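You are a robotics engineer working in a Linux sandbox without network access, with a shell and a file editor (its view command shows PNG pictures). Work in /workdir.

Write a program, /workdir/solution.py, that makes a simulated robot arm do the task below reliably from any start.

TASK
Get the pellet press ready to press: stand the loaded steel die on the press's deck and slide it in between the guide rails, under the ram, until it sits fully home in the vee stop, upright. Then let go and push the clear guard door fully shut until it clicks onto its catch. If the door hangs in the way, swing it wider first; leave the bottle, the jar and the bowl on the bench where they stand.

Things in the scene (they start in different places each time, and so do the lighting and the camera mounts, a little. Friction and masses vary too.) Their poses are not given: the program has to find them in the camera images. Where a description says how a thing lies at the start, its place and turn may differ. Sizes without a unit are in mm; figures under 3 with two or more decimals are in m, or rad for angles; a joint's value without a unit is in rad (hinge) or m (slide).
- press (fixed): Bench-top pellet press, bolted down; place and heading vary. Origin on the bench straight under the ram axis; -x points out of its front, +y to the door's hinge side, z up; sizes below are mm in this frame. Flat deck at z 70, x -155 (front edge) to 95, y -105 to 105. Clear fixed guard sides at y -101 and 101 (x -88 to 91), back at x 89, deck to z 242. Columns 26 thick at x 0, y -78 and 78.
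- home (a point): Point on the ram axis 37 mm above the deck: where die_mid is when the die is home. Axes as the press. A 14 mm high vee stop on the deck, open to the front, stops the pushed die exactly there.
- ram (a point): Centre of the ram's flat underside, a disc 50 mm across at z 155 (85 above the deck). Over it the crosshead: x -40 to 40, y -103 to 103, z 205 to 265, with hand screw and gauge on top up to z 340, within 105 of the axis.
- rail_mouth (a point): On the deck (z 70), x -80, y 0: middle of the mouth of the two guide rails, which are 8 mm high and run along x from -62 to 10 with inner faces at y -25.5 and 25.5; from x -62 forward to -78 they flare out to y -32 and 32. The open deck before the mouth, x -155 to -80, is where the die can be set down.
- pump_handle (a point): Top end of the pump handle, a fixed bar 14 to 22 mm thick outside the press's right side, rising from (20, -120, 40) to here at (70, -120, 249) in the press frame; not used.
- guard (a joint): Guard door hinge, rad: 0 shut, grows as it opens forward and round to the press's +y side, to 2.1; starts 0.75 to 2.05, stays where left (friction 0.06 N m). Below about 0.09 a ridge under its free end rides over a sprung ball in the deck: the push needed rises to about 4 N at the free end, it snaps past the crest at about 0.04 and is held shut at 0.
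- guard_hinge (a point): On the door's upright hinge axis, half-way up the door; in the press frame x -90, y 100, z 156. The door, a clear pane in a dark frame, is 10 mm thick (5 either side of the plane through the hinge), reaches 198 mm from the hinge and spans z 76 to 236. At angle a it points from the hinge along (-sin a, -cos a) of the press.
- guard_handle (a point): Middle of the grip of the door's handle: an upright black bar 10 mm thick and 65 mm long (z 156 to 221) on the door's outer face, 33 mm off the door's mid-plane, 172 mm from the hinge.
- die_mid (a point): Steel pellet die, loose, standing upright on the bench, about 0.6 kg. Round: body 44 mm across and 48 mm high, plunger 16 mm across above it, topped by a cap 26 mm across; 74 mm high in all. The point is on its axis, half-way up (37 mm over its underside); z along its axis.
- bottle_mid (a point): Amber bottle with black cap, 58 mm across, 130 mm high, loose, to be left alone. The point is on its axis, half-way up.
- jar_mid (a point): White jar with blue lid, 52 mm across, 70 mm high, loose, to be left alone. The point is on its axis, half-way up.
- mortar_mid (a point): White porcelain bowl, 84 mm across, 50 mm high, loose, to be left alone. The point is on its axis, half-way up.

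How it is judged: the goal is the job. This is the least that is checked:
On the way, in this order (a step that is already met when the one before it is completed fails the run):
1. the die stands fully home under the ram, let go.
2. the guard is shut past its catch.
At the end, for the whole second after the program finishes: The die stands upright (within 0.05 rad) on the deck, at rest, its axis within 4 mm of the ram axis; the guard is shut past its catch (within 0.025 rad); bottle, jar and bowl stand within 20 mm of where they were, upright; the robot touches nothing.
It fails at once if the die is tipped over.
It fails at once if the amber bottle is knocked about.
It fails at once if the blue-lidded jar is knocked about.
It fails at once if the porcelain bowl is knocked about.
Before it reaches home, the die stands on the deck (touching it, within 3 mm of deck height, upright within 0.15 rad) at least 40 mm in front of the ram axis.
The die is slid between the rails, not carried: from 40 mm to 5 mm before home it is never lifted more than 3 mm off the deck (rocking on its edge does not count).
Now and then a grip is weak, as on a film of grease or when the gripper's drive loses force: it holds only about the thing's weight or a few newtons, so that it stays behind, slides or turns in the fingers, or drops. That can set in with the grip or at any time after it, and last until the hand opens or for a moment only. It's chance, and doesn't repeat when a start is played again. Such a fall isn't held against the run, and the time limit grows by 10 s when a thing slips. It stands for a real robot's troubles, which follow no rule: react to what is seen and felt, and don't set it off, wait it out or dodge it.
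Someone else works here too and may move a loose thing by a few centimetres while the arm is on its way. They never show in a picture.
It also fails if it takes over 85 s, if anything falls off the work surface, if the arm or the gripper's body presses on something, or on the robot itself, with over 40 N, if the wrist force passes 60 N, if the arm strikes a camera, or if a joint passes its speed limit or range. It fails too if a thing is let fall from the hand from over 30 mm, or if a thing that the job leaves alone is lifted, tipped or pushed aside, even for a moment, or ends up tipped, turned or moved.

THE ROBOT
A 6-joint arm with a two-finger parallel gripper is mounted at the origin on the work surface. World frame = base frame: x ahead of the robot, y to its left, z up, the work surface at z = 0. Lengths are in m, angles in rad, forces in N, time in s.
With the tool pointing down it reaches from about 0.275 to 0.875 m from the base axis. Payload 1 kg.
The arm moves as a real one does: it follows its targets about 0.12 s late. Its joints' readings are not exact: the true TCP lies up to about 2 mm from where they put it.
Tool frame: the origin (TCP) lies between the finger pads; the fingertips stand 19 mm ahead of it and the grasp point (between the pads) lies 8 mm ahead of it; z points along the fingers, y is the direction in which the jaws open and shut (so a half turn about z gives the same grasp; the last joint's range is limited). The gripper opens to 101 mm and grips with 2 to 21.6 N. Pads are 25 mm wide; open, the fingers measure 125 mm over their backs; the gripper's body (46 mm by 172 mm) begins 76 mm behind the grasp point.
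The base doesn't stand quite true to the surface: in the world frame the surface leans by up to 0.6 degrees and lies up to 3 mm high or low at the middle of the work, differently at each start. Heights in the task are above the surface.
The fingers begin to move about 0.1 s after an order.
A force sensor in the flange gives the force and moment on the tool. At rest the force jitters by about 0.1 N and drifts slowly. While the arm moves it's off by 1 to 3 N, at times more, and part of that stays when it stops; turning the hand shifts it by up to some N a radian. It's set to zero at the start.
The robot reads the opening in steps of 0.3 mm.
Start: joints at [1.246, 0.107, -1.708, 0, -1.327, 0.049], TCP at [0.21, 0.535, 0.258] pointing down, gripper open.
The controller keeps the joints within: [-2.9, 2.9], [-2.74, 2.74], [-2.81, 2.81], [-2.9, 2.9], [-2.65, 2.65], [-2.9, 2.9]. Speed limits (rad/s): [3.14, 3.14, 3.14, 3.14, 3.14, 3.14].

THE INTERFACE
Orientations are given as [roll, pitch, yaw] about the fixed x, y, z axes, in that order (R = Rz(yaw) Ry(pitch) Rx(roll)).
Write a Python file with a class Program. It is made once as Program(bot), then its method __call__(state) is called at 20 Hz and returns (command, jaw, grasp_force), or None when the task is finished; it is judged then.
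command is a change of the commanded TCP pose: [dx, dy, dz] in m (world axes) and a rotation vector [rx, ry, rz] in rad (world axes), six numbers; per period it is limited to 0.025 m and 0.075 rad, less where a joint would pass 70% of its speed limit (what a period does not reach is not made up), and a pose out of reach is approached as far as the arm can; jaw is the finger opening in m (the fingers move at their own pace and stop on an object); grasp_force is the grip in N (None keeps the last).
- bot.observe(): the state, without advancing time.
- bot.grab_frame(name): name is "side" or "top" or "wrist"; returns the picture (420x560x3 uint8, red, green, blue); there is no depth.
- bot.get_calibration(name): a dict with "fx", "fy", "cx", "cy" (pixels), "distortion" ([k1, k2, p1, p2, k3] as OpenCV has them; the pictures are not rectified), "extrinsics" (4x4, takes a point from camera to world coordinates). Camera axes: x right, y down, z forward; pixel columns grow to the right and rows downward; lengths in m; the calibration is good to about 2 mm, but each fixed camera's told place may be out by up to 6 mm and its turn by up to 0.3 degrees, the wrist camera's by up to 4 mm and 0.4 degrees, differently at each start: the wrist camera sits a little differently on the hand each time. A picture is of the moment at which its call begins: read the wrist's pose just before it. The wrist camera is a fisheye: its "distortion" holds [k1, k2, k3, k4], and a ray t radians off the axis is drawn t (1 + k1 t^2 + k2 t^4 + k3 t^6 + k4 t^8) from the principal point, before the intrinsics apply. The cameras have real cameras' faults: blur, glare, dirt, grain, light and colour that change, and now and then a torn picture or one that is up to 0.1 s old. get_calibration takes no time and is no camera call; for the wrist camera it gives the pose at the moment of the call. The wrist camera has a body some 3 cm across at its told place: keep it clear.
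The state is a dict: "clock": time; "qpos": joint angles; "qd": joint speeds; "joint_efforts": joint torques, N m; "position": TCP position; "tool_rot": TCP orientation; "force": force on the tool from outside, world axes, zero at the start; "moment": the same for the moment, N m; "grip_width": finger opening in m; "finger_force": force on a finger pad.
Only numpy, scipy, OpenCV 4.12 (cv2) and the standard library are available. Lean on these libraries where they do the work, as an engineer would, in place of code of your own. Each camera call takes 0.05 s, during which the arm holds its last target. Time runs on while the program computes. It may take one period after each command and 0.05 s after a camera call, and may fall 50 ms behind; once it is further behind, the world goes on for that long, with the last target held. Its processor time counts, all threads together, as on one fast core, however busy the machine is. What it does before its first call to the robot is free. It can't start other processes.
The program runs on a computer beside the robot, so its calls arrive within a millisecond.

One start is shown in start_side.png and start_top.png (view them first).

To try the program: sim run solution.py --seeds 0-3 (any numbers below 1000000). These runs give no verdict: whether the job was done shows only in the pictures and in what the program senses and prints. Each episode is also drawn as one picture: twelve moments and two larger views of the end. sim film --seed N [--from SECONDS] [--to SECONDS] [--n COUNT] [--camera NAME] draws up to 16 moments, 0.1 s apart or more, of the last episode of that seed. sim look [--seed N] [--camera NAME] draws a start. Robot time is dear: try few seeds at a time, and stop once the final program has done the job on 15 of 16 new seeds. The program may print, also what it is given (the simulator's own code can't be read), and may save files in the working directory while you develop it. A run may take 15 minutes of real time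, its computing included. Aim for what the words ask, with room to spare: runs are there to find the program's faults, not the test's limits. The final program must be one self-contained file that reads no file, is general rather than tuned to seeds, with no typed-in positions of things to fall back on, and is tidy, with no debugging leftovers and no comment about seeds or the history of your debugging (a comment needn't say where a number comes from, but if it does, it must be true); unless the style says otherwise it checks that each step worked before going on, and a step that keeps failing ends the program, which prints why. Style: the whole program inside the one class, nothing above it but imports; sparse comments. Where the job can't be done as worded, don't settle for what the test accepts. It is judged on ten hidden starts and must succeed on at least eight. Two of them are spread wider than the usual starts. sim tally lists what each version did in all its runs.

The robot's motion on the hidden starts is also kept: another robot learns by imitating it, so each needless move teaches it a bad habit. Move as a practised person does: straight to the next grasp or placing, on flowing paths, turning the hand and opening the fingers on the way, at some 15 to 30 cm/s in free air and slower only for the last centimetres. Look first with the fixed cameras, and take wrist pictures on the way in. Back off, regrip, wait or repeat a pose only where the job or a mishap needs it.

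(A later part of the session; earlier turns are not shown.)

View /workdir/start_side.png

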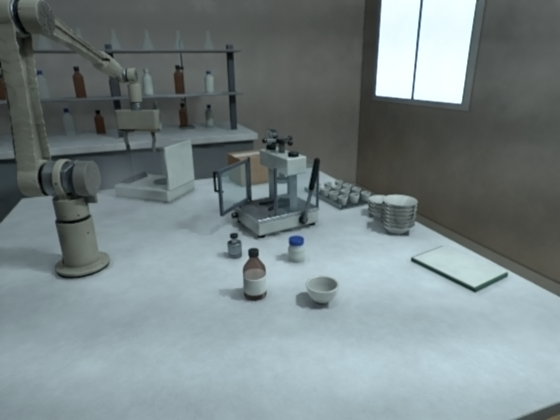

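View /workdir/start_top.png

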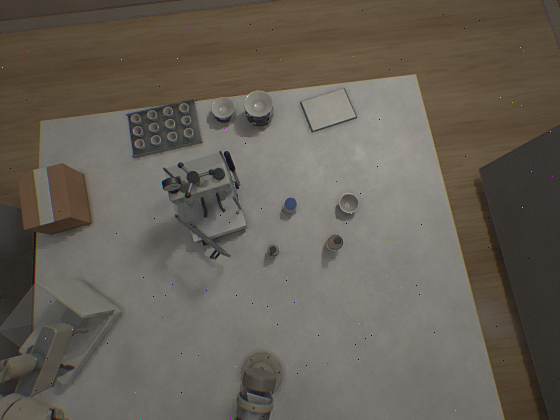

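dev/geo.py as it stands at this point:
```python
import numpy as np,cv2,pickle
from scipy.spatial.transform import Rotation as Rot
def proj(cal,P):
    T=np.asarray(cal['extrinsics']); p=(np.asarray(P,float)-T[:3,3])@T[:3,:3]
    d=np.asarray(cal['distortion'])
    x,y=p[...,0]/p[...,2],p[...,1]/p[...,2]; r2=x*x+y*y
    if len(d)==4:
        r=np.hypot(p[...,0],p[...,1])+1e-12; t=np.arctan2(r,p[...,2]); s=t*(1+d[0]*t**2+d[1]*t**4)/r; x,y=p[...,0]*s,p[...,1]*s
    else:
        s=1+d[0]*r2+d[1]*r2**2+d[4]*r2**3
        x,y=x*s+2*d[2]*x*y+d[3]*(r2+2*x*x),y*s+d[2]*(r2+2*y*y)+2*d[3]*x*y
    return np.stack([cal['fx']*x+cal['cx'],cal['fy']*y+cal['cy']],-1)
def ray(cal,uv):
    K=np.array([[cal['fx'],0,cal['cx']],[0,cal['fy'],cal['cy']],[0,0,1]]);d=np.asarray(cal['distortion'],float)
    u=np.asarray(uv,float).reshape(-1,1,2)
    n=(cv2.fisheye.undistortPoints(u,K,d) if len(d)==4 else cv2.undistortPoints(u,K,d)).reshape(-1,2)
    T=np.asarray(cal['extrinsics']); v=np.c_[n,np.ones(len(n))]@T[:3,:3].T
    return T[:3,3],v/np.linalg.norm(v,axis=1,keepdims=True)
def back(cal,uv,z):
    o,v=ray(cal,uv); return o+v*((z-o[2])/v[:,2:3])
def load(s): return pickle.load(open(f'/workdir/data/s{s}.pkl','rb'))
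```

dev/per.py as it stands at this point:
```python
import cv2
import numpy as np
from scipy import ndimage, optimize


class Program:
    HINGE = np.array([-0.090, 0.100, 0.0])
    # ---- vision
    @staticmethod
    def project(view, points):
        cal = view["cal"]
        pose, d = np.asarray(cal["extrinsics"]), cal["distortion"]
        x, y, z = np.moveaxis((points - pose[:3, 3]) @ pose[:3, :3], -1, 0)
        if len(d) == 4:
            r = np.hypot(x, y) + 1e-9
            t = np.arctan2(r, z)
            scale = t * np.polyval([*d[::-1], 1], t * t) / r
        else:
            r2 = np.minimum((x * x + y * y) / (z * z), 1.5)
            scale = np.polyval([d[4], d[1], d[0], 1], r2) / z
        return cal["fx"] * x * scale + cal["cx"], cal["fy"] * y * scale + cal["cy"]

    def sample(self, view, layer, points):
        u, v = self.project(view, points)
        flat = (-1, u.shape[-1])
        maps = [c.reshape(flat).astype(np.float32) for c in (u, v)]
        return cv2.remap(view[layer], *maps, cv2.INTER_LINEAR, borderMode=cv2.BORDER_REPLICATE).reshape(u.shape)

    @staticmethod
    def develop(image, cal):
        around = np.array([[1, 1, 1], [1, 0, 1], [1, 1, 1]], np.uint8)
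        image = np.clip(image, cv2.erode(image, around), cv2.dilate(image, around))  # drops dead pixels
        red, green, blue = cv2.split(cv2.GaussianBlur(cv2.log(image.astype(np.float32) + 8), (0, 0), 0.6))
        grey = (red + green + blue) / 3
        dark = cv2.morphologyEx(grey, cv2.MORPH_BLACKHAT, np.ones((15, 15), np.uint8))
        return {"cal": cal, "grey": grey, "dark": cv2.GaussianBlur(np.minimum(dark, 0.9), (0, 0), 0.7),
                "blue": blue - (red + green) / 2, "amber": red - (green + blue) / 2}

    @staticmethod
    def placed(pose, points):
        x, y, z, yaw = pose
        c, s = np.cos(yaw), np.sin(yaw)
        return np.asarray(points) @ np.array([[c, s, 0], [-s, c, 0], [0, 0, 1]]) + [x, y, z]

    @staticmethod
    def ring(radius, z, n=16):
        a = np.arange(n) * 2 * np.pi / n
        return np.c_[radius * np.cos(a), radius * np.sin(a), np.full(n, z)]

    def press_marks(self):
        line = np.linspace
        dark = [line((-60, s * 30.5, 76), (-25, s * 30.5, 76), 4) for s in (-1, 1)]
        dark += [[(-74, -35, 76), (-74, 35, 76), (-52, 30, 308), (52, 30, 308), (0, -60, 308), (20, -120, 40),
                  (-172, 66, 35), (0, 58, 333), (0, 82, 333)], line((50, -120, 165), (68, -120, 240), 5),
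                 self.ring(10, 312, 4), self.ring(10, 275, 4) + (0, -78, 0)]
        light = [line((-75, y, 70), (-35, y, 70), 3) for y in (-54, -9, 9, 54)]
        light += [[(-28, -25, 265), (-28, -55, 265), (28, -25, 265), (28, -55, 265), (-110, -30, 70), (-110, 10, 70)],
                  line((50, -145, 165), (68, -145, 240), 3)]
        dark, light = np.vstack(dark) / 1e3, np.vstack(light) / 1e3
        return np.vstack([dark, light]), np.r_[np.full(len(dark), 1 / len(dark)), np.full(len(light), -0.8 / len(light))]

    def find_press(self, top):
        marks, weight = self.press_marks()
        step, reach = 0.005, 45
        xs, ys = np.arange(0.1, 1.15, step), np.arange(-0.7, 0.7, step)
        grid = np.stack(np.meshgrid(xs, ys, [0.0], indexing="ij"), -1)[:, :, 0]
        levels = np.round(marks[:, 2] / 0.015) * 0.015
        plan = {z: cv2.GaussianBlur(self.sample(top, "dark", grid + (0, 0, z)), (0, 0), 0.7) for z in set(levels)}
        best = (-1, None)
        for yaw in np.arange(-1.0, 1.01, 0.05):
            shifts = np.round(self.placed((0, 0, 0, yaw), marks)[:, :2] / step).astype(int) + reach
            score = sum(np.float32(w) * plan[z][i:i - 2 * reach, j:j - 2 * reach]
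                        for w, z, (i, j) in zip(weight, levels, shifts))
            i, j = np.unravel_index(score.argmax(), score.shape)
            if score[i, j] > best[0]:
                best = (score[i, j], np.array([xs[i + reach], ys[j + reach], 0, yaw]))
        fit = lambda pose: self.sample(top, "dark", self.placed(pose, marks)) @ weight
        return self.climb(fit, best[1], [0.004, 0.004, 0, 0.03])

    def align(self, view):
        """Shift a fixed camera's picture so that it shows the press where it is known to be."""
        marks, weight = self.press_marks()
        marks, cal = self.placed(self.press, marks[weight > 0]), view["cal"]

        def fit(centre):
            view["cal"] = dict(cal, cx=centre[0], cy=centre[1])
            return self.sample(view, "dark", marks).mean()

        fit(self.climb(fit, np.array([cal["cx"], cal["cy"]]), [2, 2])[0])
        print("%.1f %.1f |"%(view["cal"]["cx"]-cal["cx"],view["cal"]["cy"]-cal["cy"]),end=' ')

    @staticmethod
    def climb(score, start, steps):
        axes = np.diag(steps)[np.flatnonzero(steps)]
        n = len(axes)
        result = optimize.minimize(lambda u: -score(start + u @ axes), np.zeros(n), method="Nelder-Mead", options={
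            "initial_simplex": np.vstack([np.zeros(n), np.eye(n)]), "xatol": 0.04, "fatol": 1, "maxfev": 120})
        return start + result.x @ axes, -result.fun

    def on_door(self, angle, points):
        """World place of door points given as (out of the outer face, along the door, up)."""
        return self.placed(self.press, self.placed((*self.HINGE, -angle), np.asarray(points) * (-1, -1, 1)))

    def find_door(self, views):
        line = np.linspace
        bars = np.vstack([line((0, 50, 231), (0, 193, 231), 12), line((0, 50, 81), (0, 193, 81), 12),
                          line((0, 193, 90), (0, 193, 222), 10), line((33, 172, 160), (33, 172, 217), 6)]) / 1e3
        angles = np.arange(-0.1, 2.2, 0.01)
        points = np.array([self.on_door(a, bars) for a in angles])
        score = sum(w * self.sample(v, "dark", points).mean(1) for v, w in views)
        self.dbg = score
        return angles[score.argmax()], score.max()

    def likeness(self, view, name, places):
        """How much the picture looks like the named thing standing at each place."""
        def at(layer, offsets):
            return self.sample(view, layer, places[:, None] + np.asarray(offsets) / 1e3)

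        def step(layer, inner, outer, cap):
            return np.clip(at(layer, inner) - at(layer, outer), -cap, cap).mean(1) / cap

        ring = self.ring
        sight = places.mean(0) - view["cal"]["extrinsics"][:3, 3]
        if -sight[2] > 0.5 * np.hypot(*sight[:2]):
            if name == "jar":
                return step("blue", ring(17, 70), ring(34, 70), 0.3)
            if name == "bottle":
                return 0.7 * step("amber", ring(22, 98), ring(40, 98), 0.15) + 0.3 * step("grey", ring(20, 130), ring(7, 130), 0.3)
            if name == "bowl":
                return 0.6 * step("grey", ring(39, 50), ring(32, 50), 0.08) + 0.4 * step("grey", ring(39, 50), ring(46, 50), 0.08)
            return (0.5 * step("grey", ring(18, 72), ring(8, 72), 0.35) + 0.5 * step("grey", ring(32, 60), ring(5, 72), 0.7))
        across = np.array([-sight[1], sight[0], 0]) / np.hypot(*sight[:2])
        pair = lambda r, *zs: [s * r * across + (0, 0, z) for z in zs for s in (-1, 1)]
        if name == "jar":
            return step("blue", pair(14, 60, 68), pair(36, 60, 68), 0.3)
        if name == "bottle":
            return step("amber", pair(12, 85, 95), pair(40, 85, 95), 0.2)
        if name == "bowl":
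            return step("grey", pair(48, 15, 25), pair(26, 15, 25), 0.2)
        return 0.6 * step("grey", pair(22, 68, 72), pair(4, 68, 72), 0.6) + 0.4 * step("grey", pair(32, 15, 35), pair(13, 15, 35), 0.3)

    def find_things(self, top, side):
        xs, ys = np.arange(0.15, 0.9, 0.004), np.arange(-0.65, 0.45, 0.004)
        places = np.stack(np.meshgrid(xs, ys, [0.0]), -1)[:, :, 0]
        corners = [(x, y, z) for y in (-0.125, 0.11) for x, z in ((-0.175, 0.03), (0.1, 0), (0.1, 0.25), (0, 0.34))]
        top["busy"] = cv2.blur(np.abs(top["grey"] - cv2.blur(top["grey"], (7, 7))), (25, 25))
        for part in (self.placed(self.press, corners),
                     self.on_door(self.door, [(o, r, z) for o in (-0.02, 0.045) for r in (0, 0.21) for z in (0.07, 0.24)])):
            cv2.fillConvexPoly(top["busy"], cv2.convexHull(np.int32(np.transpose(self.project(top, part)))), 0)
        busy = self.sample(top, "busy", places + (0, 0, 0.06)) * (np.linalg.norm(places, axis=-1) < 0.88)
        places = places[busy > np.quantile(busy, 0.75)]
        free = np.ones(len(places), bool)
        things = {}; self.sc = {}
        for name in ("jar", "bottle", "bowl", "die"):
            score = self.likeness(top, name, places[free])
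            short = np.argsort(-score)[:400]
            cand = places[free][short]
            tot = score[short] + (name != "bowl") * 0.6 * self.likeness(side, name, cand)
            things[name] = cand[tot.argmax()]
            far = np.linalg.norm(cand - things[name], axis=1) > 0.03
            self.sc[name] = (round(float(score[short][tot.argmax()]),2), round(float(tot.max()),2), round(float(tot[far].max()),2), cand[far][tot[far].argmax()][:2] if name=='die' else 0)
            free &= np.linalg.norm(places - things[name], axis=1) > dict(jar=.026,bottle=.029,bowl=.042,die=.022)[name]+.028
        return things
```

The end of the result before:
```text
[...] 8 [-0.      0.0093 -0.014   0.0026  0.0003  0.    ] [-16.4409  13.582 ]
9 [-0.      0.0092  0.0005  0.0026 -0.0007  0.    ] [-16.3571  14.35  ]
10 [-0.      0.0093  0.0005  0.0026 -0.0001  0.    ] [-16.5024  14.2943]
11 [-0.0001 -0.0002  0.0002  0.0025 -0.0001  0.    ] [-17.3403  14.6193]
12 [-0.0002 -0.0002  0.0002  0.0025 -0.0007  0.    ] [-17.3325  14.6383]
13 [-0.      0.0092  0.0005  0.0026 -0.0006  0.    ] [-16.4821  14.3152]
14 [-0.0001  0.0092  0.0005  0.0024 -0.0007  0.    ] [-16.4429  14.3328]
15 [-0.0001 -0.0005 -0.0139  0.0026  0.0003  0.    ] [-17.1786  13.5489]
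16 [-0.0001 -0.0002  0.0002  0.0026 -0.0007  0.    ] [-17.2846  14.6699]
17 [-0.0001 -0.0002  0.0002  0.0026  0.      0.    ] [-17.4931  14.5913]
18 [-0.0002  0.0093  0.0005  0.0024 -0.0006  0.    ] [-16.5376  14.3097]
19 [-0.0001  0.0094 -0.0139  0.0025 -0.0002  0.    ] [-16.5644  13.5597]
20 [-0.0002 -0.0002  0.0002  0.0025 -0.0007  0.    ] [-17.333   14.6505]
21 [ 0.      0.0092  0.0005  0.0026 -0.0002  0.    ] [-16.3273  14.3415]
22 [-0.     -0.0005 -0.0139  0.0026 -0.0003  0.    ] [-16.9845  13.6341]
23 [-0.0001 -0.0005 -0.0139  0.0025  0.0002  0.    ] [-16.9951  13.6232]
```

```bash
cd /workdir; cat > solution.py <<'E'
import itertools
from collections import deque

import cv2
import numpy as np
from scipy import optimize
from scipy.spatial.transform import Rotation


class Program:
    """Stands the die on the press deck, pushes it home and shuts the guard.

    A hand pose is (x, y, z, tilt, azimuth): the TCP, and the fingers leaning from straight down towards
    the azimuth, jaws level and camera on top. The press pose is (x, y, z, yaw). Tables of model points are in mm.
    """

    TICK = 0.05
    START_JOINTS = (1.246, 0.107, -1.708, 0.0, -1.327, 0.049)
    CRUISE, CREEP, ACCELERATION = 0.28, 0.012, 0.7
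    UP = np.array([0.0, 0.0, 1.0])

    RADIUS = {"jar": 0.026, "bottle": 0.029, "bowl": 0.042, "die": 0.022}
    DECK = 0.070
    HINGE = (-0.090, 0.100, 0.0)
    DOOR_CLEAR, DOOR_WIDE = 1.58, 1.75

    GRIP_FORCE, GRIP_HEIGHT, JAW_OPEN, JAW_PUSH = 21.6, 0.034, 0.066, 0.014
    SET_DOWN_X = -0.108
    PUSH_TILT, PUSH_HEIGHT, PUSH_REACH = 0.77, 0.029, 0.042
    DOOR_TILT, DOOR_HEIGHT = 0.45, 0.228

    class Failed(Exception):
        pass

    def __init__(self, bot):
        self.bot = bot
        self.joints = np.array(self.START_JOINTS)
        place, turn, _ = self.forward(self.joints)
        self.trail = deque([np.r_[place, 0.0, np.arctan2(turn[1, 0], turn[0, 0])]] * 5, maxlen=5)
        self.path = deque()
        self.forces = deque(maxlen=7)
        self.jaw = 0.1
        self.press = self.door = self.state = None
        self.things = {}
        self.steps = self.job()

    def __call__(self, state):
        self.state = state
        self.forces.append(np.array(state["force"]))
        try:
            return next(self.steps, None)
        except self.Failed as reason:
            print(f"Stopped: {reason}")
            return None

    # The job

    def job(self):
        self.survey()
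        for _ in range(5):
            if self.door < self.DOOR_CLEAR:
                yield from self.widen_door()
            if (yield from self.reach_die()) and (yield from self.grip_die()) and (yield from self.carry_die()):
                break
            yield from self.look_again()
            if self.lined_up():
                break
        else:
            raise self.Failed("the die could not be brought onto the deck")
        yield from self.push_home()
        yield from self.shut_door()

    def widen_door(self):
        self.jaw = 0.0
        angles = np.linspace(self.door - 0.17, self.DOOR_WIDE, 15)
        sweep = np.array([self.at_door(a, -1, 0.165) for a in angles])
        away = sweep[-2, :3] - sweep[-1, :3]
        into = self.unit(sweep[0, :3] - sweep[1, :3])
        self.plan((self.curve(sweep[0], self.way_out(sweep[0]), self.UP + 0.5 * into), self.CRUISE),
                  (sweep[:4], 0.1), (sweep[4:], 0.17))
        if (yield from self.follow(lambda: self.jolt() > 15, stop=False)):
            raise self.Failed("the door does not swing")
        self.door = self.DOOR_WIDE
        self.plan(([self.moved(sweep[-1], 0.015 * self.unit(away))], 0.15), append=True)
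        yield from self.follow(stop=False)

    def reach_die(self):
        """Go for the die, correcting the aim from wrist pictures on the way in."""
        self.jaw = self.JAW_OPEN
        grasp = self.aim_at_die()
        sightings, last_look = [], -1.0
        while self.moving():
            gap = np.linalg.norm(self.state["position"] - grasp[:3])
            if gap < 0.07 and (not sightings or self.jolt() > 10):
                self.halt()
                return False
            if not (0.025 < gap < 0.19 and self.state["clock"] > last_look + 0.32):
                yield self.command(self.advance())
                continue
            last_look = self.state["clock"]
            seen = self.find_die((yield from self.snap()))
            if seen is not None and np.linalg.norm(seen - self.things["die"]) > 0.012:
                yield self.command(self.advance())  # a second picture rules out a stale one
                seen = self.find_die((yield from self.snap()))
            if seen is None:
                continue
            if np.linalg.norm(seen - self.things["die"]) > 0.012:
                self.things["die"], sightings = seen, [seen]
                grasp = self.aim_at_die()
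            else:
                sightings.append(seen)
                shift = np.median(sightings[-3:], axis=0) - self.things["die"]
                self.things["die"] = self.things["die"] + shift
                grasp = self.moved(grasp, shift)
                self.nudge(shift)
        return True

    def grip_die(self):
        self.jaw = 0.0
        yield self.command(self.advance())
        if self.things["die"][2] < self.DECK / 2:
            self.door = self.find_door(self.fixed_view("top", 1), self.aligned(self.fixed_view("side", 1)))
        for _ in range(20):
            if self.state["finger_force"] > 0.7 * self.GRIP_FORCE:
                break
            yield self.command(self.advance())
        return self.holding() and self.door > self.DOOR_CLEAR - 0.05

    def carry_die(self):
        start = self.trail[-1]
        offset = start[:3] - self.things["die"] - self.UP * 0
        offset = np.r_[-0.008 * np.sin(start[3]), 0.0, offset[2]]
        goal = self.at_press(self.SET_DOWN_X + offset[0], 0.0, self.DECK + offset[2], start[3])
        lifted, over = self.moved(start, 0.02 * self.UP), self.moved(goal, 0.022 * self.UP)
        front = -self.heading()
        self.plan(([lifted], 0.12), (self.curve(over, self.UP, self.UP + 0.6 * front, lifted, True), 0.24),
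                  ([self.moved(goal, 0.008 * self.UP)], 0.05), ([self.moved(goal, -0.012 * self.UP)], self.CREEP))
        looks = [0.075, 0.04]
        while self.moving():
            gap = np.linalg.norm(self.state["position"] - goal[:3])
            if not self.holding():
                self.halt()
                return False
            if gap < 0.03 and self.jolt(self.UP) > 3.5:
                self.halt()
                break
            if looks and gap < looks[0]:
                looks.pop(0)
                before = self.placed(self.press, (self.SET_DOWN_X, 0, 0))
                self.fit_rails((yield from self.snap()))
                shift = (self.placed(self.press, (self.SET_DOWN_X, 0, 0)) - before) * (1, 1, 0)
                goal = self.moved(goal, shift)
                self.nudge(shift)
            else:
                yield self.command(self.advance())
        else:
            raise self.Failed("the die did not meet the deck")

        self.jaw = self.JAW_OPEN - 0.008
        yield self.command(self.advance())
        view = yield from self.snap()
        self.fit_rails(view)
        held = self.state["position"] - offset[0] * self.heading()
        self.things["die"] = np.r_[held[:2], self.press[2] + self.DECK]
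        seen = self.find_die(view, 0.012)
        if seen is not None:
            # The jaws have centred the die, so any sideways offset seen is the camera's own.
            left = np.cross(self.UP, self.heading())
            bias = np.clip((seen - held) @ left, -0.006, 0.006) * left
            self.things["die"] = seen - bias
            self.press[:3] -= bias
        while self.state["grip_width"] < 0.048:
            yield self.command(self.advance())
        return True

    def look_again(self):
        self.jaw = self.JAW_OPEN
        for _ in range(6):
            yield self.command(self.advance())
        pose = self.trail[-1]
        self.plan(([self.moved(pose, -0.09 * self.axes(pose)[:, 2])], 0.15))
        yield from self.follow()
        seen = self.find_die((yield from self.snap()), 0.12)
        if seen is None:
            raise self.Failed("lost sight of the die")
        self.things["die"] = seen

    def lined_up(self):
        x, y, z = self.in_press(self.things["die"])
        return z > self.DECK / 2 and -0.13 < x < -0.07 and abs(y) < 0.012

    def push_home(self):
        x, y, _ = self.in_press(self.things["die"])
        z = self.DECK + self.PUSH_HEIGHT
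        tilt = (self.trail[-1][3] + self.PUSH_TILT) / 2
        behind = self.at_press(x - self.PUSH_REACH - 0.008, y, z, tilt)
        self.plan(([behind], 0.12))
        yield from self.follow(stop=False)
        yield self.command(self.advance())
        yield self.command(self.advance())
        self.jaw = self.JAW_PUSH
        while self.state["grip_width"] > 0.035:
            yield self.command(self.advance())
        home = lambda dx: self.at_press(dx - self.PUSH_REACH, 0.0, z, self.PUSH_TILT)
        self.plan(([self.moved(behind, 0.012 * self.heading())], 0.04), ([home(-0.06)], 0.07),
                  ([home(-0.009)], 0.08), ([home(0.012)], self.CREEP))
        rest = np.mean(self.forces, axis=0)
        stopped = yield from self.follow(lambda: (rest - self.forces[-1]) @ self.heading() > 11)
        short = -self.PUSH_REACH - self.in_press(self.state["position"])[0]
        if not stopped or abs(short) > 0.009:
            raise self.Failed(f"the die was not felt to stop at home ({short * 1e3:.0f} mm short)")
        self.press[:3] -= short * self.heading()

    def shut_door(self):
        self.jaw = 0.0
        radius = 0.135
        clear = self.at_press(-0.125, 0.0, 0.15, self.PUSH_TILT - 0.1)
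        angles = np.linspace(self.door + 0.22, 0.11, 30)
        sweep = np.array([self.at_door(a, 1, radius) for a in angles])
        into = self.unit(sweep[0, :3] - sweep[1, :3])
        out = self.unit(clear[:3] - self.trail[-1][:3])
        shut = self.at_door(0.0, 1, radius)
        self.plan(([clear], 0.18), (self.curve(sweep[0], out + self.UP, self.UP + 0.5 * into, clear), self.CRUISE),
                  (sweep[:4], 0.1), (sweep[4:], 0.18), ([self.moved(shut, -0.005 * self.heading())], 0.04),
                  ([self.moved(shut, 0.008 * self.heading())], self.CREEP))
        to_go = lambda: (shut[:3] - self.state["position"]) @ self.heading()
        if (yield from self.follow(lambda: self.jolt() > 15, until=lambda: len(self.path) < 45 and to_go() < 0.04)):
            raise self.Failed("something is in the door's way")
        rest = np.mean(self.forces, axis=0)
        stopped = yield from self.follow(lambda: (rest - self.forces[-1]) @ self.heading() > 12)
        short = to_go()
        self.plan(([self.moved(self.trail[-1], 0.015 * self.UP - 0.03 * self.heading())], 0.15))
        yield from self.follow()
        if not stopped or short > 0.004:
            raise self.Failed(f"the door was not felt to shut ({short * 1e3:.0f} mm short)")

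    def holding(self):
        return 0.040 < self.state["grip_width"] < 0.048

    def jolt(self, direction=None):
        """Recent change of the wrist force, whose offset drifts as the arm moves."""
        change = self.forces[-1] - np.median(list(self.forces)[:4], axis=0)
        return np.linalg.norm(change) if direction is None else change @ direction

    # Frames

    @staticmethod
    def unit(vector):
        return vector / (np.linalg.norm(vector) + 1e-9)

    @staticmethod
    def moved(pose, shift):
        return pose + np.r_[shift, 0.0, 0.0]

    @staticmethod
    def axes(poses):
        tilt, azimuth = poses[..., 3], poses[..., 4]
        angles = np.stack([np.full_like(tilt, np.pi), -tilt, azimuth], -1)
        return Rotation.from_euler("xyz", angles.reshape(-1, 3)).as_matrix().reshape(*tilt.shape, 3, 3)

    @staticmethod
    def placed(frame, points):
        x, y, z, yaw = frame
        c, s = np.cos(yaw), np.sin(yaw)
        return np.asarray(points) @ np.array([[c, s, 0], [-s, c, 0], [0, 0, 1]]) + (x, y, z)

    @staticmethod
    def ring(radius, z, count=16):
        a = np.arange(count) * 2 * np.pi / count
        return np.c_[radius * np.cos(a), radius * np.sin(a), np.full(count, z)]

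    def heading(self):
        return np.array([np.cos(self.press[3]), np.sin(self.press[3]), 0.0])

    def in_press(self, points):
        return self.placed((0, 0, 0, -self.press[3]), points - self.press[:3])

    def at_press(self, x, y, z, tilt):
        return np.r_[self.placed(self.press, (x, y, z)), tilt, self.press[3]]

    def on_door(self, angle, points):
        """World place of points given as (out of the door's outer face, along it from the hinge, up)."""
        return self.placed(self.press, self.placed((*self.HINGE, -angle), np.multiply(points, (-1, -1, 1))))

    def at_door(self, angle, side, radius):
        """Pose in which the shut fingers touch the door's outer (+1) or inner (-1) face."""
        standoff = 0.005 + 0.018 * abs(np.cos(angle)) + 0.008 * abs(np.sin(angle))
        return np.r_[self.on_door(angle, (side * standoff, radius, self.DOOR_HEIGHT)), self.DOOR_TILT, self.press[3]]

    # Arm control

    @staticmethod
    def forward(joints):
        """TCP place, TCP orientation and Jacobian."""
        spins = np.array([(0, 0, 1), (0, 1, 0), (0, -1, 0), (0, 0, 1), (0, -1, 0), (0, 0, 1)])
        links = [(0, 0.0127, 0.2654), (0, 0, 0.4095), (0, 0, 0.5468), (0, -0.0409, 0), (0, 0, 0), (0, 0, 0.2831)]
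        place, turn, origins, axes = np.zeros(3), np.eye(3), [], []
        for spin, step, link in zip(spins, Rotation.from_rotvec(spins * joints[:, None]).as_matrix(), links):
            origins.append(place)
            axes.append(turn @ spin)
            turn = turn @ step
            place = place + turn @ link
        return place, turn * (-1, -1, 1), np.hstack([np.cross(axes, place - np.array(origins)), axes]).T

    def command(self, pose):
        """One period's step towards the pose, within the arm's speed limits.

        The wrist is nearly straight under the ram. A weak spring and damper on joint 4 trade a little of the
        hand's orientation for not spinning the forearm there.
        """
        place, turn, jacobian = self.forward(self.joints)
        wanted, joints = self.axes(pose), self.joints
        weight, fourth = np.array([30, 30, 30, 1, 1, 1]), np.eye(6)[3]
        for _ in range(3):
            p, r, j = self.forward(joints)
            error = np.r_[pose[:3] - p, Rotation.from_matrix(wanted @ r.T).as_rotvec()]
            rows = np.vstack([j * weight[:, None], 0.04 * fourth, 0.15 * fourth])
            sides = np.r_[error * weight, -0.04 * joints[3], 0.15 * (self.joints[3] - joints[3])]
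            joints = joints + np.linalg.lstsq(rows, sides, rcond=None)[0]
        change = joints - self.joints
        twist = jacobian @ change
        load = max(1, abs(change).max() / 0.1, np.linalg.norm(twist[:3]) / 0.024, np.linalg.norm(twist[3:]) / 0.072)
        self.joints = self.joints + change / load
        p, r, _ = self.forward(self.joints)
        return np.r_[p - place, Rotation.from_matrix(r @ turn.T).as_rotvec()], self.jaw, self.GRIP_FORCE

    def plan(self, *legs, append=False):
        """Replace the path by legs of (poses, top speed), timed to one pose a period."""
        corners = np.vstack([self.trail[-1], *[poses for poses, _ in legs]])
        limits = np.concatenate([np.full(len(poses), speed) for poses, speed in legs])
        steps = np.diff(corners, axis=0)
        lengths = np.maximum(np.linalg.norm(steps[:, :3], axis=1), 0.25 * np.linalg.norm(steps[:, 3:], axis=1))
        marks = np.r_[0, np.cumsum(lengths + 1e-6)]
        s = np.linspace(0, marks[-1], int(marks[-1] / 0.001) + 2)
        squared = limits[np.searchsorted(marks[1:-1], s)] ** 2
        squared[0] = min(squared[0], (np.linalg.norm((self.trail[-1] - self.trail[-2])[:3]) / self.TICK + 0.03) ** 2)
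        squared[-1] = min(squared[-1], 0.04 ** 2)
        gain = 2 * self.ACCELERATION * s
        squared = np.minimum.accumulate(squared - gain) + gain
        squared = np.minimum.accumulate((squared + gain)[::-1])[::-1] - gain
        times = np.r_[0, np.cumsum(np.diff(s) / np.sqrt((squared[1:] + squared[:-1]) / 2))]
        along = np.interp(np.arange(self.TICK, times[-1] + self.TICK, self.TICK), times, s)
        self.path = deque(np.transpose([np.interp(along, marks, column) for column in corners.T]))

    def advance(self):
        """Next pose of the path; the running mean rounds off corners and changes of plan."""
        self.trail.append(self.path.popleft() if self.path else self.trail[-1])
        return np.mean(self.trail, axis=0)

    def moving(self):
        return bool(self.path) or not np.array_equal(self.trail[0], self.trail[-1])

    def follow(self, alarm=lambda: False, until=lambda: False, stop=True):
        """Run the path; True if it was cut short by the alarm."""
        while (self.moving() if stop else self.path) and not until():
            if alarm():
                self.halt()
                return True
            yield self.command(self.advance())
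        return False

    def halt(self):
        self.path.clear()
        self.trail.extend([np.r_[self.state["position"], np.mean(self.trail, axis=0)[3:]]] * self.trail.maxlen)

    def nudge(self, shift):
        poses = list(self.path) or [self.trail[-1]]
        ramp = min(len(poses), 4)
        self.path = deque(self.moved(pose, shift * min(1, (i + 1) / ramp)) for i, pose in enumerate(poses))

    def snap(self):
        """Wrist picture on the move: the period it takes is made up half before and half after."""
        yield self.command((self.advance() + self.advance()) / 2)
        calibration = self.bot.get_calibration("wrist")
        return self.develop(self.bot.grab_frame("wrist"), calibration)

    # Planning

    def clearance(self, poses, loaded=False):
        """Least distance between the hand and its surroundings for each pose."""
        half = 22 if loaded else self.jaw * 500
        balls = [(x, s * (half + 6), z, 7) for s in (-1, 1) for x, z in ((-6, 12), (6, 12), (-6, -10), (6, -10), (0, -35))]
        balls += [(0, s * (half + 25), -60, 14) for s in (-1, 1)]
        balls += [(x, y, -74, 7) for x in (-17, 17) for y in (-80, -55, -28, 0, 28, 55, 80)]
        balls += [(x, y, z, 7) for x in (-17, 17) for y in (-80, 80) for z in (-105, -135)]
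        balls += [(80, 8, -127, 24), (0, 0, -130, 35), (0, 0, -200, 45)]
        balls = np.array(balls) / 1e3
        points = poses[..., None, :3] + balls[:, :3] @ np.swapaxes(self.axes(poses), -1, -2)
        radii = balls[:, 3]
        if loaded:
            foot = self.ring(0.017, -self.GRIP_HEIGHT, 6)
            points = np.concatenate([points, points[..., :4, :].mean(-2, keepdims=True) * 0 + poses[..., None, :3] + foot], -2)
            radii = np.r_[radii, np.full(len(foot), 0.008)]

        # Upright prisms with rounded corners: centre, yaw, half sizes, corner radius, height.
        parts = [(-30, 0, 125, 105, 70), (-170, 66, 14, 10, 48), (1, -101, 94, 5, 242), (1, 101, 94, 5, 242),
                 (25, 0, 70, 105, 340), (-52, 30, 10, 10, 320), (42, -120, 40, 12, 255)]
        prisms = [(self.placed(self.press, (x, y, 0)), self.press[3], a, b, 0, top)
                  for x, y, a, b, top in np.array(parts) / 1e3]
        prisms += [(self.on_door(self.door, (0, 0.099, 0)), self.press[3] - self.door, 0.005, 0.099, 0, 0.236),
                   (self.on_door(self.door, (0.02, 0.172, 0)), self.press[3] - self.door, 0.018, 0.005, 0, 0.221)]
        prisms += [(self.things[name], 0, 0, 0, radius, top) for name, radius, top in (
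            ("jar", 0.027, 0.07), ("bowl", 0.042, 0.05), ("bottle", 0.029, 0.1), ("bottle", 0.02, 0.13))]
        x, y, z = np.moveaxis(points, -1, 0).astype(np.float32)
        nearest = np.full_like(x, 1.0)
        for centre, yaw, *sizes in prisms:
            cx, cy, c, s, a, b, radius, top = np.float32([*centre[:2], np.cos(yaw), np.sin(yaw), *sizes])
            u, v = abs((x - cx) * c + (y - cy) * s) - a, abs((y - cy) * c - (x - cx) * s) - b
            side = np.sqrt(np.maximum(u, 0) ** 2 + np.maximum(v, 0) ** 2) + np.minimum(np.maximum(u, v), 0) - radius
            nearest = np.minimum(nearest, np.maximum(side, z - top))
        return (nearest - radii).min(-1)

    def way_out(self, goal):
        """Direction in which to leave the present pose for a far goal."""
        pose = self.trail[-1]
        if pose[2] < 0.2:
            return -self.axes(pose)[:, 2]
        return self.unit((goal - pose)[:3] * (1, 1, 0))

    def curve(self, goal, out, into, start=None, loaded=False):
        """The shortest of a family of Bezier curves that keeps clear of everything."""
        start = self.trail[-1] if start is None else start
        span = np.linalg.norm((goal - start)[:3])
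        handles = []
        for lead, tail, lift, front in itertools.product((0.2, 0.45), (0.15, 0.35), (0, 0.04, 0.08, 0.14), (0, 0.06, 0.13)):
            detour = lift * self.UP - front * self.heading()
            handles.append([start[:3], start[:3] + lead * span * self.unit(out) + detour,
                            goal[:3] + tail * span * self.unit(into) + detour, goal[:3]])
        u = np.linspace(0, 1, 43)[1:, None]
        places = np.hstack([(1 - u) ** 3, 3 * u * (1 - u) ** 2, 3 * u ** 2 * (1 - u), u ** 3]) @ np.array(handles)
        turned = np.minimum(u / 0.85, 1)
        angles = start[3:] + (goal - start)[3:] * turned ** 2 * (3 - 2 * turned)
        curves = np.concatenate([places, np.broadcast_to(angles, (len(places), *angles.shape))], -1)
        room = self.clearance(curves[:, 1::2], loaded)
        cost = np.linalg.norm(np.diff(places, axis=1), axis=-1).sum(1) + 600 * (np.maximum(0.028 - room, 0) ** 2).sum(1)
        return curves[cost.argmin()]

    def aim_at_die(self):
        """Choose the grasp with most room around the hand and plan the way to it."""
        die = self.things["die"]
        natural = (np.arctan2(die[1], die[0]) + self.press[3]) / 2
        poses = np.array([[*die, tilt, natural + turn] for tilt in (0.38, 0.46, 0.54, 0.62)
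                          for turn in np.arange(-1.4, 1.41, 0.1)])
        fingers = self.axes(poses)[:, :, 2]
        poses[:, :3] += self.GRIP_HEIGHT * self.UP - 0.008 * fingers
        approach = np.repeat(poses[:, None], 4, axis=1)
        approach[:, 1:3, :3] -= fingers[:, None] * np.array([[0.025], [0.055]])
        approach[:, 3, 2] += 0.03
        room = self.clearance(approach).min(1)
        cost = 100 * np.maximum(0.025 - room, 0) + 0.3 * (poses[:, 4] - natural) ** 2 + 0.6 * abs(poses[:, 3] - 0.54)
        best = cost.argmin()
        if room[best] < 0:
            raise self.Failed("there is no room to grasp the die")
        grasp, standoff = poses[best], approach[best, 2]
        self.plan((self.curve(standoff, self.way_out(standoff), -fingers[best]), self.CRUISE), ([grasp], 0.09))
        return grasp

    # Pictures

    @staticmethod
    def develop(image, calibration):
        """Layers in log intensity, which the lighting changes little."""
        around = np.array([[1, 1, 1], [1, 0, 1], [1, 1, 1]], np.uint8)
        image = np.clip(image, cv2.erode(image, around), cv2.dilate(image, around))  # drops dead pixels
        red, green, blue = cv2.split(cv2.GaussianBlur(cv2.log(image.astype(np.float32) + 8), (0, 0), 0.6))
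        grey = (red + green + blue) / 3
        dark = cv2.morphologyEx(grey, cv2.MORPH_BLACKHAT, np.ones((15, 15), np.uint8))
        return {"cal": calibration, "eye": np.asarray(calibration["extrinsics"])[:3, 3], "grey": grey,
                "dark": cv2.GaussianBlur(np.minimum(dark, 0.9), (0, 0), 0.7),
                "blue": blue - (red + green) / 2, "amber": red - (green + blue) / 2}

    def fixed_view(self, name, count):
        image = np.sort([self.bot.grab_frame(name) for _ in range(count)], axis=0)[count // 2]
        return self.develop(image, self.bot.get_calibration(name))

    @staticmethod
    def project(view, points):
        cal = view["cal"]
        k = cal["distortion"]
        x, y, z = np.moveaxis((points - view["eye"]) @ np.asarray(cal["extrinsics"])[:3, :3], -1, 0)
        if len(k) == 4:
            r = np.hypot(x, y) + 1e-9
            t = np.arctan2(r, z)
            scale = t * np.polyval([*k[::-1], 1], t * t) / r
        else:
            scale = np.polyval([k[4], k[1], k[0], 1], np.minimum((x * x + y * y) / (z * z), 1.5)) / z
        return cal["fx"] * x * scale + cal["cx"], cal["fy"] * y * scale + cal["cy"]

    def sample(self, view, layer, points):
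        u, v = self.project(view, points)
        maps = [np.float32(c.reshape(-1, u.shape[-1])) for c in (u, v)]
        return cv2.remap(view[layer], *maps, cv2.INTER_LINEAR, borderMode=cv2.BORDER_REPLICATE).reshape(u.shape)

    @staticmethod
    def grid(centre, reach, step):
        ticks = np.arange(-reach, reach + step / 2, step)
        return centre + np.stack(np.meshgrid(ticks, ticks, [0.0]), -1).reshape(-1, 3)

    @staticmethod
    def climb(score, start, steps):
        """Local maximum of the score over the coordinates whose step is not zero."""
        axes = np.diag(steps)[np.flatnonzero(steps)]
        n = len(axes)
        options = {"initial_simplex": np.vstack([np.zeros(n), np.eye(n)]), "xatol": 0.05, "fatol": 1, "maxfev": 100}
        result = optimize.minimize(lambda u: -score(start + u @ axes), np.zeros(n), method="Nelder-Mead", options=options)
        return start + result.x @ axes, -result.fun

    # Fixed cameras

    def survey(self):
        top, side = self.fixed_view("top", 3), self.fixed_view("side", 3)
        self.press = self.find_press(top)
        side = self.aligned(side)
        self.door = self.find_door(top, side)
        self.things = self.find_things(top, side)

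    def press_marks(self):
        """Points on the press's black parts, and light points beside them."""
        line = np.linspace
        dark = [line((-60, s * 30.5, 76), (-25, s * 30.5, 76), 4) for s in (-1, 1)]
        dark += [[(-74, -35, 76), (-74, 35, 76), (-52, 30, 308), (52, 30, 308), (0, -60, 308), (20, -120, 40),
                  (-172, 66, 35), (0, 58, 333), (0, 82, 333)], line((50, -120, 165), (68, -120, 240), 5),
                 self.ring(10, 312, 4), self.ring(10, 275, 4) + (0, -78, 0)]
        light = [line((-75, y, 70), (-35, y, 70), 3) for y in (-54, -9, 9, 54)]
        light += [[(x, y, 265) for x in (-28, 28) for y in (-25, -55)], [(-110, -30, 70), (-110, 10, 70)],
                  line((50, -145, 165), (68, -145, 240), 3)]
        return np.vstack(dark) / 1e3, np.vstack(light) / 1e3

    def find_press(self, top):
        dark, light = self.press_marks()
        marks = np.vstack([dark, light])
        weights = np.float32([1 / len(dark)] * len(dark) + [-0.8 / len(light)] * len(light))
        step, rim = 0.005, 45
        xs, ys = np.arange(0.1, 1.15, step), np.arange(-0.7, 0.7, step)
        bench = np.stack(np.meshgrid(xs, ys, [0.0], indexing="ij"), -1)[:, :, 0]
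        levels = np.round(marks[:, 2] / 0.015) * 0.015
        plans = {z: cv2.GaussianBlur(self.sample(top, "dark", bench + (0, 0, z)), (0, 0), 0.7) for z in set(levels)}
        peaks = []
        for yaw in np.arange(-1.0, 1.01, 0.05):
            shifts = np.round(self.placed((0, 0, 0, yaw), marks)[:, :2] / step).astype(int) + rim
            score = sum(w * plans[z][i:i - 2 * rim, j:j - 2 * rim] for w, z, (i, j) in zip(weights, levels, shifts))
            i, j = np.unravel_index(score.argmax(), score.shape)
            peaks.append((score[i, j], xs[i + rim], ys[j + rim], 0.0, yaw))
        pose, score = self.climb(lambda pose: self.sample(top, "dark", self.placed(pose, marks)) @ weights,
                                 np.array(max(peaks)[1:]), [0.004, 0.004, 0, 0.03])
        if score < 0.2:
            raise self.Failed("the press was not found")
        return pose

    def aligned(self, view):
        """The view, shifted so that it shows the press where it is known to be."""
        marks, cal = self.placed(self.press, self.press_marks()[0]), view["cal"]
        shifted = lambda centre: dict(view, cal=dict(cal, cx=centre[0], cy=centre[1]))
        centre, _ = self.climb(lambda c: self.sample(shifted(c), "dark", marks).mean(), np.r_[cal["cx"], cal["cy"]], [2, 2])
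        return shifted(centre)

    def find_door(self, top, side):
        line = np.linspace
        bars = np.vstack([line((0, 50, 231), (0, 193, 231), 12), line((0, 50, 81), (0, 193, 81), 12),
                          line((0, 193, 90), (0, 193, 222), 10), line((33, 172, 160), (33, 172, 217), 6)]) / 1e3
        angles = np.arange(0.3, 2.15, 0.01)
        points = np.array([self.on_door(a, bars) for a in angles])
        score = self.sample(top, "dark", points) + 0.6 * self.sample(side, "dark", points)
        return angles[score.mean(1).argmax()]

    def contrast(self, view, layer, places, more, less, full):
        """Mean excess of a layer at one set of offsets over another, from -1 to 1, for each place."""
        high, low = [self.sample(view, layer, places[:, None] + np.divide(offsets, 1e3)) for offsets in (more, less)]
        return np.clip((high - low) / full, -1, 1).mean(1)

    def likeness_above(self, view, name, places):
        ring = self.ring
        tests = {
            "jar": [(1.0, "blue", ring(17, 70), ring(34, 70), 0.3)],
            "bottle": [(0.7, "amber", ring(22, 98), ring(40, 98), 0.15), (0.3, "grey", ring(20, 130), ring(7, 130), 0.3)],
            "bowl": [(0.6, "grey", ring(39, 50), ring(32, 50), 0.08), (0.4, "grey", ring(39, 50), ring(46, 50), 0.08)],
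            "die": [(0.5, "grey", ring(18, 72), ring(8, 72), 0.35), (0.5, "grey", ring(32, 60), ring(5, 72), 0.7)]}
        return sum(w * self.contrast(view, layer, places, *test) for w, layer, *test in tests[name])

    def likeness_aside(self, view, name, places):
        across = self.unit(np.cross(self.UP, places.mean(0) - view["eye"]))
        pairs = lambda r, *heights: [s * r * across + (0, 0, z) for z in heights for s in (-1, 1)]
        tests = {
            "jar": [(1.0, "blue", pairs(14, 60, 68), pairs(36, 60, 68), 0.3)],
            "bottle": [(1.0, "amber", pairs(12, 85, 95), pairs(40, 85, 95), 0.2)],
            "bowl": [],
            "die": [(0.6, "grey", pairs(22, 68, 72), pairs(4, 68, 72), 0.6),
                    (0.4, "grey", pairs(32, 15, 35), pairs(13, 15, 35), 0.3)]}
        return sum(w * self.contrast(view, layer, places, *test) for w, layer, *test in tests[name])

    def find_things(self, top, side):
        """Search the bench within reach, where the picture is not blank and the press does not hide it."""
        busy = cv2.blur(abs(top["grey"] - cv2.blur(top["grey"], (7, 7))), (25, 25))
        press = [(x, y, z) for y in (-0.135, 0.115) for x, z in ((-0.195, 0.03), (0.12, 0), (0.12, 0.25), (0, 0.34))]
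        door = list(itertools.product((-0.02, 0.045), (0, 0.21), (0.07, 0.24)))
        for part in (self.placed(self.press, press), self.on_door(self.door, door)):
            cv2.fillConvexPoly(busy, cv2.convexHull(np.int32(np.transpose(self.project(top, part)))), 0)
        places = np.stack(np.meshgrid(np.arange(0.15, 0.9, 0.004), np.arange(-0.65, 0.45, 0.004), [0.0]), -1)[:, :, 0]
        busy = self.sample(dict(top, busy=busy), "busy", places + 0.06 * self.UP) * (np.linalg.norm(places, axis=-1) < 0.88)
        places = places[busy > np.quantile(busy, 0.75)]
        things = {}
        for name, radius in self.RADIUS.items():
            above = self.likeness_above(top, name, places)
            short = np.argsort(-above)[:400]
            score = above[short] + 0.6 * self.likeness_aside(side, name, places[short])
            if score.max() < 0.3:
                raise self.Failed(f"the {name} was not found")
            things[name] = places[short[score.argmax()]]
            places = places[np.linalg.norm(places - things[name], axis=1) > radius + 0.028]
        return things

    # Wrist camera

    def outline(self, view, frame, points, normals, heights):
        """Silhouette of dark upright faces: the top edge, or the bottom one of a face turned to the camera."""
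        eye = self.placed((0, 0, 0, -frame[3]), view["eye"] - frame[:3])
        return points - np.outer(heights * (((eye - points) * normals).sum(1) > 0), self.UP)

    def edge_fit(self, view, points, normals, width):
        outer, inner = self.sample(view, "grey", np.array([points + width * normals, points - width * normals]))
        return np.tanh((outer - inner) / 0.4).mean(-1)

    def find_die(self, view, reach=0.07):
        """Place of the standing die near where it was last known, from its dark cap; None if it is not seen."""
        places = self.grid(self.things["die"], reach, 0.003)
        for name in ("jar", "bottle", "bowl"):
            places = places[np.linalg.norm(places - self.things[name], axis=1) > self.RADIUS[name] + 0.01]
        place = places[self.contrast(view, "grey", places, self.ring(17, 70), self.ring(9, 70), 0.25).argmax()]
        normals = self.ring(1, 0, 32)
        rim = self.outline(view, np.r_[place, 0], self.ring(0.013, 0.074, 32), normals, 0.008)
        place, _ = self.climb(lambda p: self.edge_fit(view, p + rim, normals, 0.002), place, [0.002, 0.002, 0])
        place, score = self.climb(lambda p: self.edge_fit(view, p + rim, normals, 0.001), place, [0.001, 0.001, 0])
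        return place if score > 0.35 else None

    def fit_rails(self, view):
        """Refine the press pose on the outline of the guide rails and the vee stop."""
        edges = [((-58, 25.5), (-4, 25.5), 78, 8), ((-4, 35.5), (-56, 35.5), 78, 8), ((-77, 31.6), (-64, 26.3), 78, 4),
                 ((-60, 35.5), (-73, 40.8), 78, 4), ((-74.8, 40), (-77.5, 33.4), 78, 4),
                 ((36, 12), (12, 36), 84, 8), ((9, 22), (27, 4), 84, 4), ((9, 36.3), (3.5, 30.8), 84, 2)]
        points, normals = [], []
        for (a, b, z, count), side in itertools.product(edges, (1, -1)):
            points += list(np.linspace((*a, z), (*b, z), count) * (1, side, 1) / 1e3)
            normals += [self.unit(np.array([b[1] - a[1], (a[0] - b[0]) * side, 0]))] * count
        points, normals = np.array(points), np.array(normals)
        points = self.outline(view, self.press, points, normals, points[:, 2] - self.DECK)
        turned = self.placed((0, 0, 0, self.press[3]), normals)
        shifts = self.grid(np.zeros(3), 0.018, 0.002)
        shift = shifts[self.edge_fit(view, self.placed(self.press, points) + shifts[:, None], turned, 0.003).argmax()]
        pose = self.press + np.r_[shift, 0]
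        for width, steps in ((0.002, [0.002, 0.002, 0.003, 0.02]), (0.001, [0.001, 0.001, 0.002, 0.01])):
            pose, score = self.climb(lambda p: self.edge_fit(view, self.placed(p, points), turned, width), pose, steps)
        if score > 0.3 and abs(pose[2]) < 0.012 and abs(pose[3] - self.press[3]) < 0.06:
            self.press = pose
E
cat > dev/wrap.txt <<'E'


import pickle, hashlib, time
Base = Program
class Spy:
    def __init__(s, bot, frames): s.b, s.f = bot, frames
    def __getattr__(s, n): return getattr(s.b, n)
    def grab_frame(s, n):
        st, cal = s.b.observe(), s.b.get_calibration(n)
        im = s.b.grab_frame(n); s.f.append((n, st, cal, im)); return im
class Program(Base):
    def __init__(s, bot):
        s.frames, s.log, s.ev, s.phase = [], [], [], ''
        np.set_printoptions(precision=4, suppress=True, linewidth=200)
        super().__init__(Spy(bot, s.frames))
    def note(s, *a):
        s.ev.append((s.state['clock'], len(s.frames) - 1, *a))
    def __call__(s, st):
        t = time.process_time()
        try: c = super().__call__(st)
        except Exception:
            import traceback; print(traceback.format_exc()); c = None
        s.log.append((st, s.forward(s.joints)[0], s.phase, s.jaw, time.process_time() - t))
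        if c is None:
            h = hashlib.md5(np.asarray(s.bot.get_calibration('top')['extrinsics']).tobytes()).hexdigest()[:6]
            s.bot.grab_frame('wrist')
            pickle.dump((s.log, s.frames, s.ev), open('/workdir/data/run_%s.pkl' % h, 'wb')); print('ID', h)
        return c
    def survey(s):
        super().survey(); s.note('survey', s.press.copy(), round(s.door, 2), {k: v[:2] for k, v in s.things.items()})
    def find_die(s, view, *a, **k):
        g = s.things['die'].copy(); r = super().find_die(view, *a, **k); s.note('die', g, r); return r
    def fit_rails(s, view, *a):
        g = s.press.copy(); r = super().fit_rails(view, *a); s.note('rails', g, s.press.copy()); return r
    def find_door(s, *a):
        r = super().find_door(*a); s.note('door', round(r, 2)); return r
    def aim_at_die(s):
        r = super().aim_at_die(); s.note('aim', r, s.clearance(r[None])); return r
    def curve(s, *a, **k):
        r = super().curve(*a, **k); s.note('curve', s.clearance(r, len(a) > 4)[2::4].round(3)); return r
    def halt(s):
        s.note('halt', s.in_press(s.state['position']), s.forces[-1]); super().halt()
def _ph(n):
    def f(s, *a, **k):
        old, s.phase = s.phase, n; s.note('>' + n)
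        r = yield from getattr(Base, n)(s, *a, **k); s.phase = old
        return r
    setattr(Program, n, f)
for _n in ('widen_door', 'reach_die', 'grip_die', 'carry_die', 'look_again', 'push_home', 'shut_door', 'put_back', 'set_down', 'let_go'):
    if hasattr(Base, _n): _ph(_n)
E
cat > dev/go.sh <<'E'
cd /workdir; cat solution.py dev/wrap.txt > dev/logged.py
sim run dev/logged.py --seeds $1 > data/out.txt
awk '/^seed [0-9]+:/{s=$2; gsub(":","",s)} /^    ID /{print s,$2}' data/out.txt | while read s h; do mv data/run_$h.pkl data/r$s.pkl; done
grep -vE '^    ID|printed:' data/out.txt | sed 's/(forces smoothed.*limit)//' | tee -a data/all.txt
E
cat > dev/show.py <<'E'
import sys; sys.path.insert(0,'dev')
from geo import *
np.set_printoptions(precision=4,suppress=True,linewidth=220)
log,fr,ev=pickle.load(open(f'data/r{sys.argv[1]}.pkl','rb'))
if len(sys.argv)==2:
    for e in ev: print('%.2f'%e[0],*e[1:])
    print('slow',[(round(l[0]['clock'],2),round(l[4],3)) for l in log if l[4]>.05])
else:
    for st,c,ph,j,t in log:
        if float(sys.argv[2])<=st['clock']<=float(sys.argv[3]): print('%.2f'%st['clock'],ph[:6],st['position'],((c-st['position'])*1e3).round(1),st['force'].round(1),'w%.1f f%.1f'%(st['grip_width']*1e3,st['finger_force']),st['qpos'][3:5].round(2))
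E
cat > dev/off.py <<'E'
# kinematic dry run of the planning on captured starts
import sys,time; sys.path.insert(0,'dev'); sys.path.insert(0,'.')
from geo import *
from solution import Program
np.set_printoptions(precision=3,suppress=True,linewidth=220)
class Bot:
    def __init__(s,d): s.d=d; s.i=0
    def grab_frame(s,n): s.i+=1; return s.d[n][s.i%len(s.d[n])]
    def get_calibration(s,n): return s.d[n+'_cal']
for k in range(24):
    p=Program(Bot(load(k)));p.survey();p.jaw=p.JAW_OPEN;p.door=max(p.door,1.75);t=time.process_time()
    g=p.aim_at_die();t=time.process_time()-t
    P=np.array(p.path)
    over=p.at_press(-.112,0,.07+.041+.022,g[3]);c=p.curve(over,p.UP,p.UP-.6*p.heading(),p.moved(g,.02*p.UP),True)
    print(k,g,'room %.3f path %.3f'%(p.clearance(g[None])[0],p.clearance(P).min()),'carry %.3f zmax %.3f len %.2f'%(p.clearance(c,True).min(),c[:,2].max(),np.linalg.norm(np.diff(c[:,:3],axis=0),axis=1).sum()/np.linalg.norm(c[-1,:3]-c[0,:3])),'%.3f'%t)
E
python3 dev/off.py
```

```text
0 [ 0.599 -0.243  0.041  0.38   0.312] room 0.025 path 0.025 carry 0.012 zmax 0.166 len 1.23 0.011
1 [ 0.617 -0.285  0.041  0.38   1.199] room 0.027 path 0.027 carry 0.012 zmax 0.153 len 1.07 0.013
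2 [ 0.466 -0.181  0.041  0.54  -0.169] room 0.076 path 0.040 carry 0.016 zmax 0.144 len 1.17 0.014
3 [ 0.591 -0.16   0.041  0.54   0.607] room 0.029 path 0.029 carry 0.016 zmax 0.174 len 1.45 0.015
4 [ 0.459 -0.244  0.041  0.54   0.575] room 0.026 path 0.026 carry 0.016 zmax 0.174 len 1.21 0.011
5 [ 0.524 -0.408  0.041  0.38  -0.682] room 0.027 path 0.027 carry 0.012 zmax 0.207 len 1.16 0.015
6 [ 0.55  -0.289  0.041  0.54  -0.361] room 0.026 path 0.026 carry 0.021 zmax 0.150 len 1.07 0.015
7 [ 0.462 -0.13   0.041  0.54  -0.079] room 0.086 path 0.040 carry 0.016 zmax 0.144 len 1.16 0.012
8 [ 0.43  -0.405  0.041  0.54  -0.197] room 0.084 path 0.042 carry 0.021 zmax 0.207 len 1.15 0.014
9 [ 0.478 -0.268  0.041  0.54   0.523] room 0.031 path 0.028 carry 0.016 zmax 0.228 len 1.42 0.013
10 [ 0.554 -0.195  0.041  0.54   0.162] room 0.028 path 0.024 carry 0.016 zmax 0.161 len 1.16 0.014
11 [ 0.39  -0.301  0.041  0.54  -0.308] room 0.030 path 0.030 carry 0.016 zmax 0.183 len 1.18 0.012
12 [ 0.53  -0.464  0.041  0.54  -0.41 ] room 0.025 path 0.020 carry 0.016 zmax 0.173 len 1.07 0.012
13 [ 0.502 -0.094  0.041  0.54  -0.035] room 0.055 path 0.036 carry 0.016 zmax 0.156 len 1.29 0.012
14 [ 0.653 -0.254  0.041  0.54   1.417] room 0.016 path 0.016 carry 0.016 zmax 0.289 len 1.74 0.012
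15 [ 0.516 -0.328  0.041  0.38   0.731] room 0.027 path 0.026 carry 0.012 zmax 0.193 len 1.15 0.014
16 [ 0.666 -0.238  0.041  0.54  -0.088] room 0.028 path 0.028 carry 0.016 zmax 0.148 len 1.16 0.012
17 [ 0.422 -0.277  0.041  0.54  -0.311] room 0.026 path 0.026 carry 0.016 zmax 0.152 len 1.06 0.025
18 [ 0.563 -0.352  0.041  0.38  -0.564] room 0.015 path 0.012 carry 0.012 zmax 0.195 len 1.16 0.015
19 [ 0.582 -0.373  0.041  0.54  -0.266] room 0.036 path 0.021 carry 0.016 zmax 0.204 len 1.20 0.013
20 [ 0.562 -0.437  0.041  0.54  -0.205] room 0.045 path 0.024 carry 0.016 zmax 0.164 len 1.07 0.021
21 [ 0.614 -0.224  0.041  0.54  -0.453] room 0.025 path 0.025 carry 0.016 zmax 0.148 len 1.15 0.015
22 [ 0.658 -0.23   0.041  0.54  -0.015] room 0.033 path 0.024 carry 0.016 zmax 0.159 len 1.25 0.015
23 [ 0.624 -0.289  0.041  0.54   0.92 ] room 0.025 path 0.025 carry 0.016 zmax 0.285 len 1.56 0.014
```

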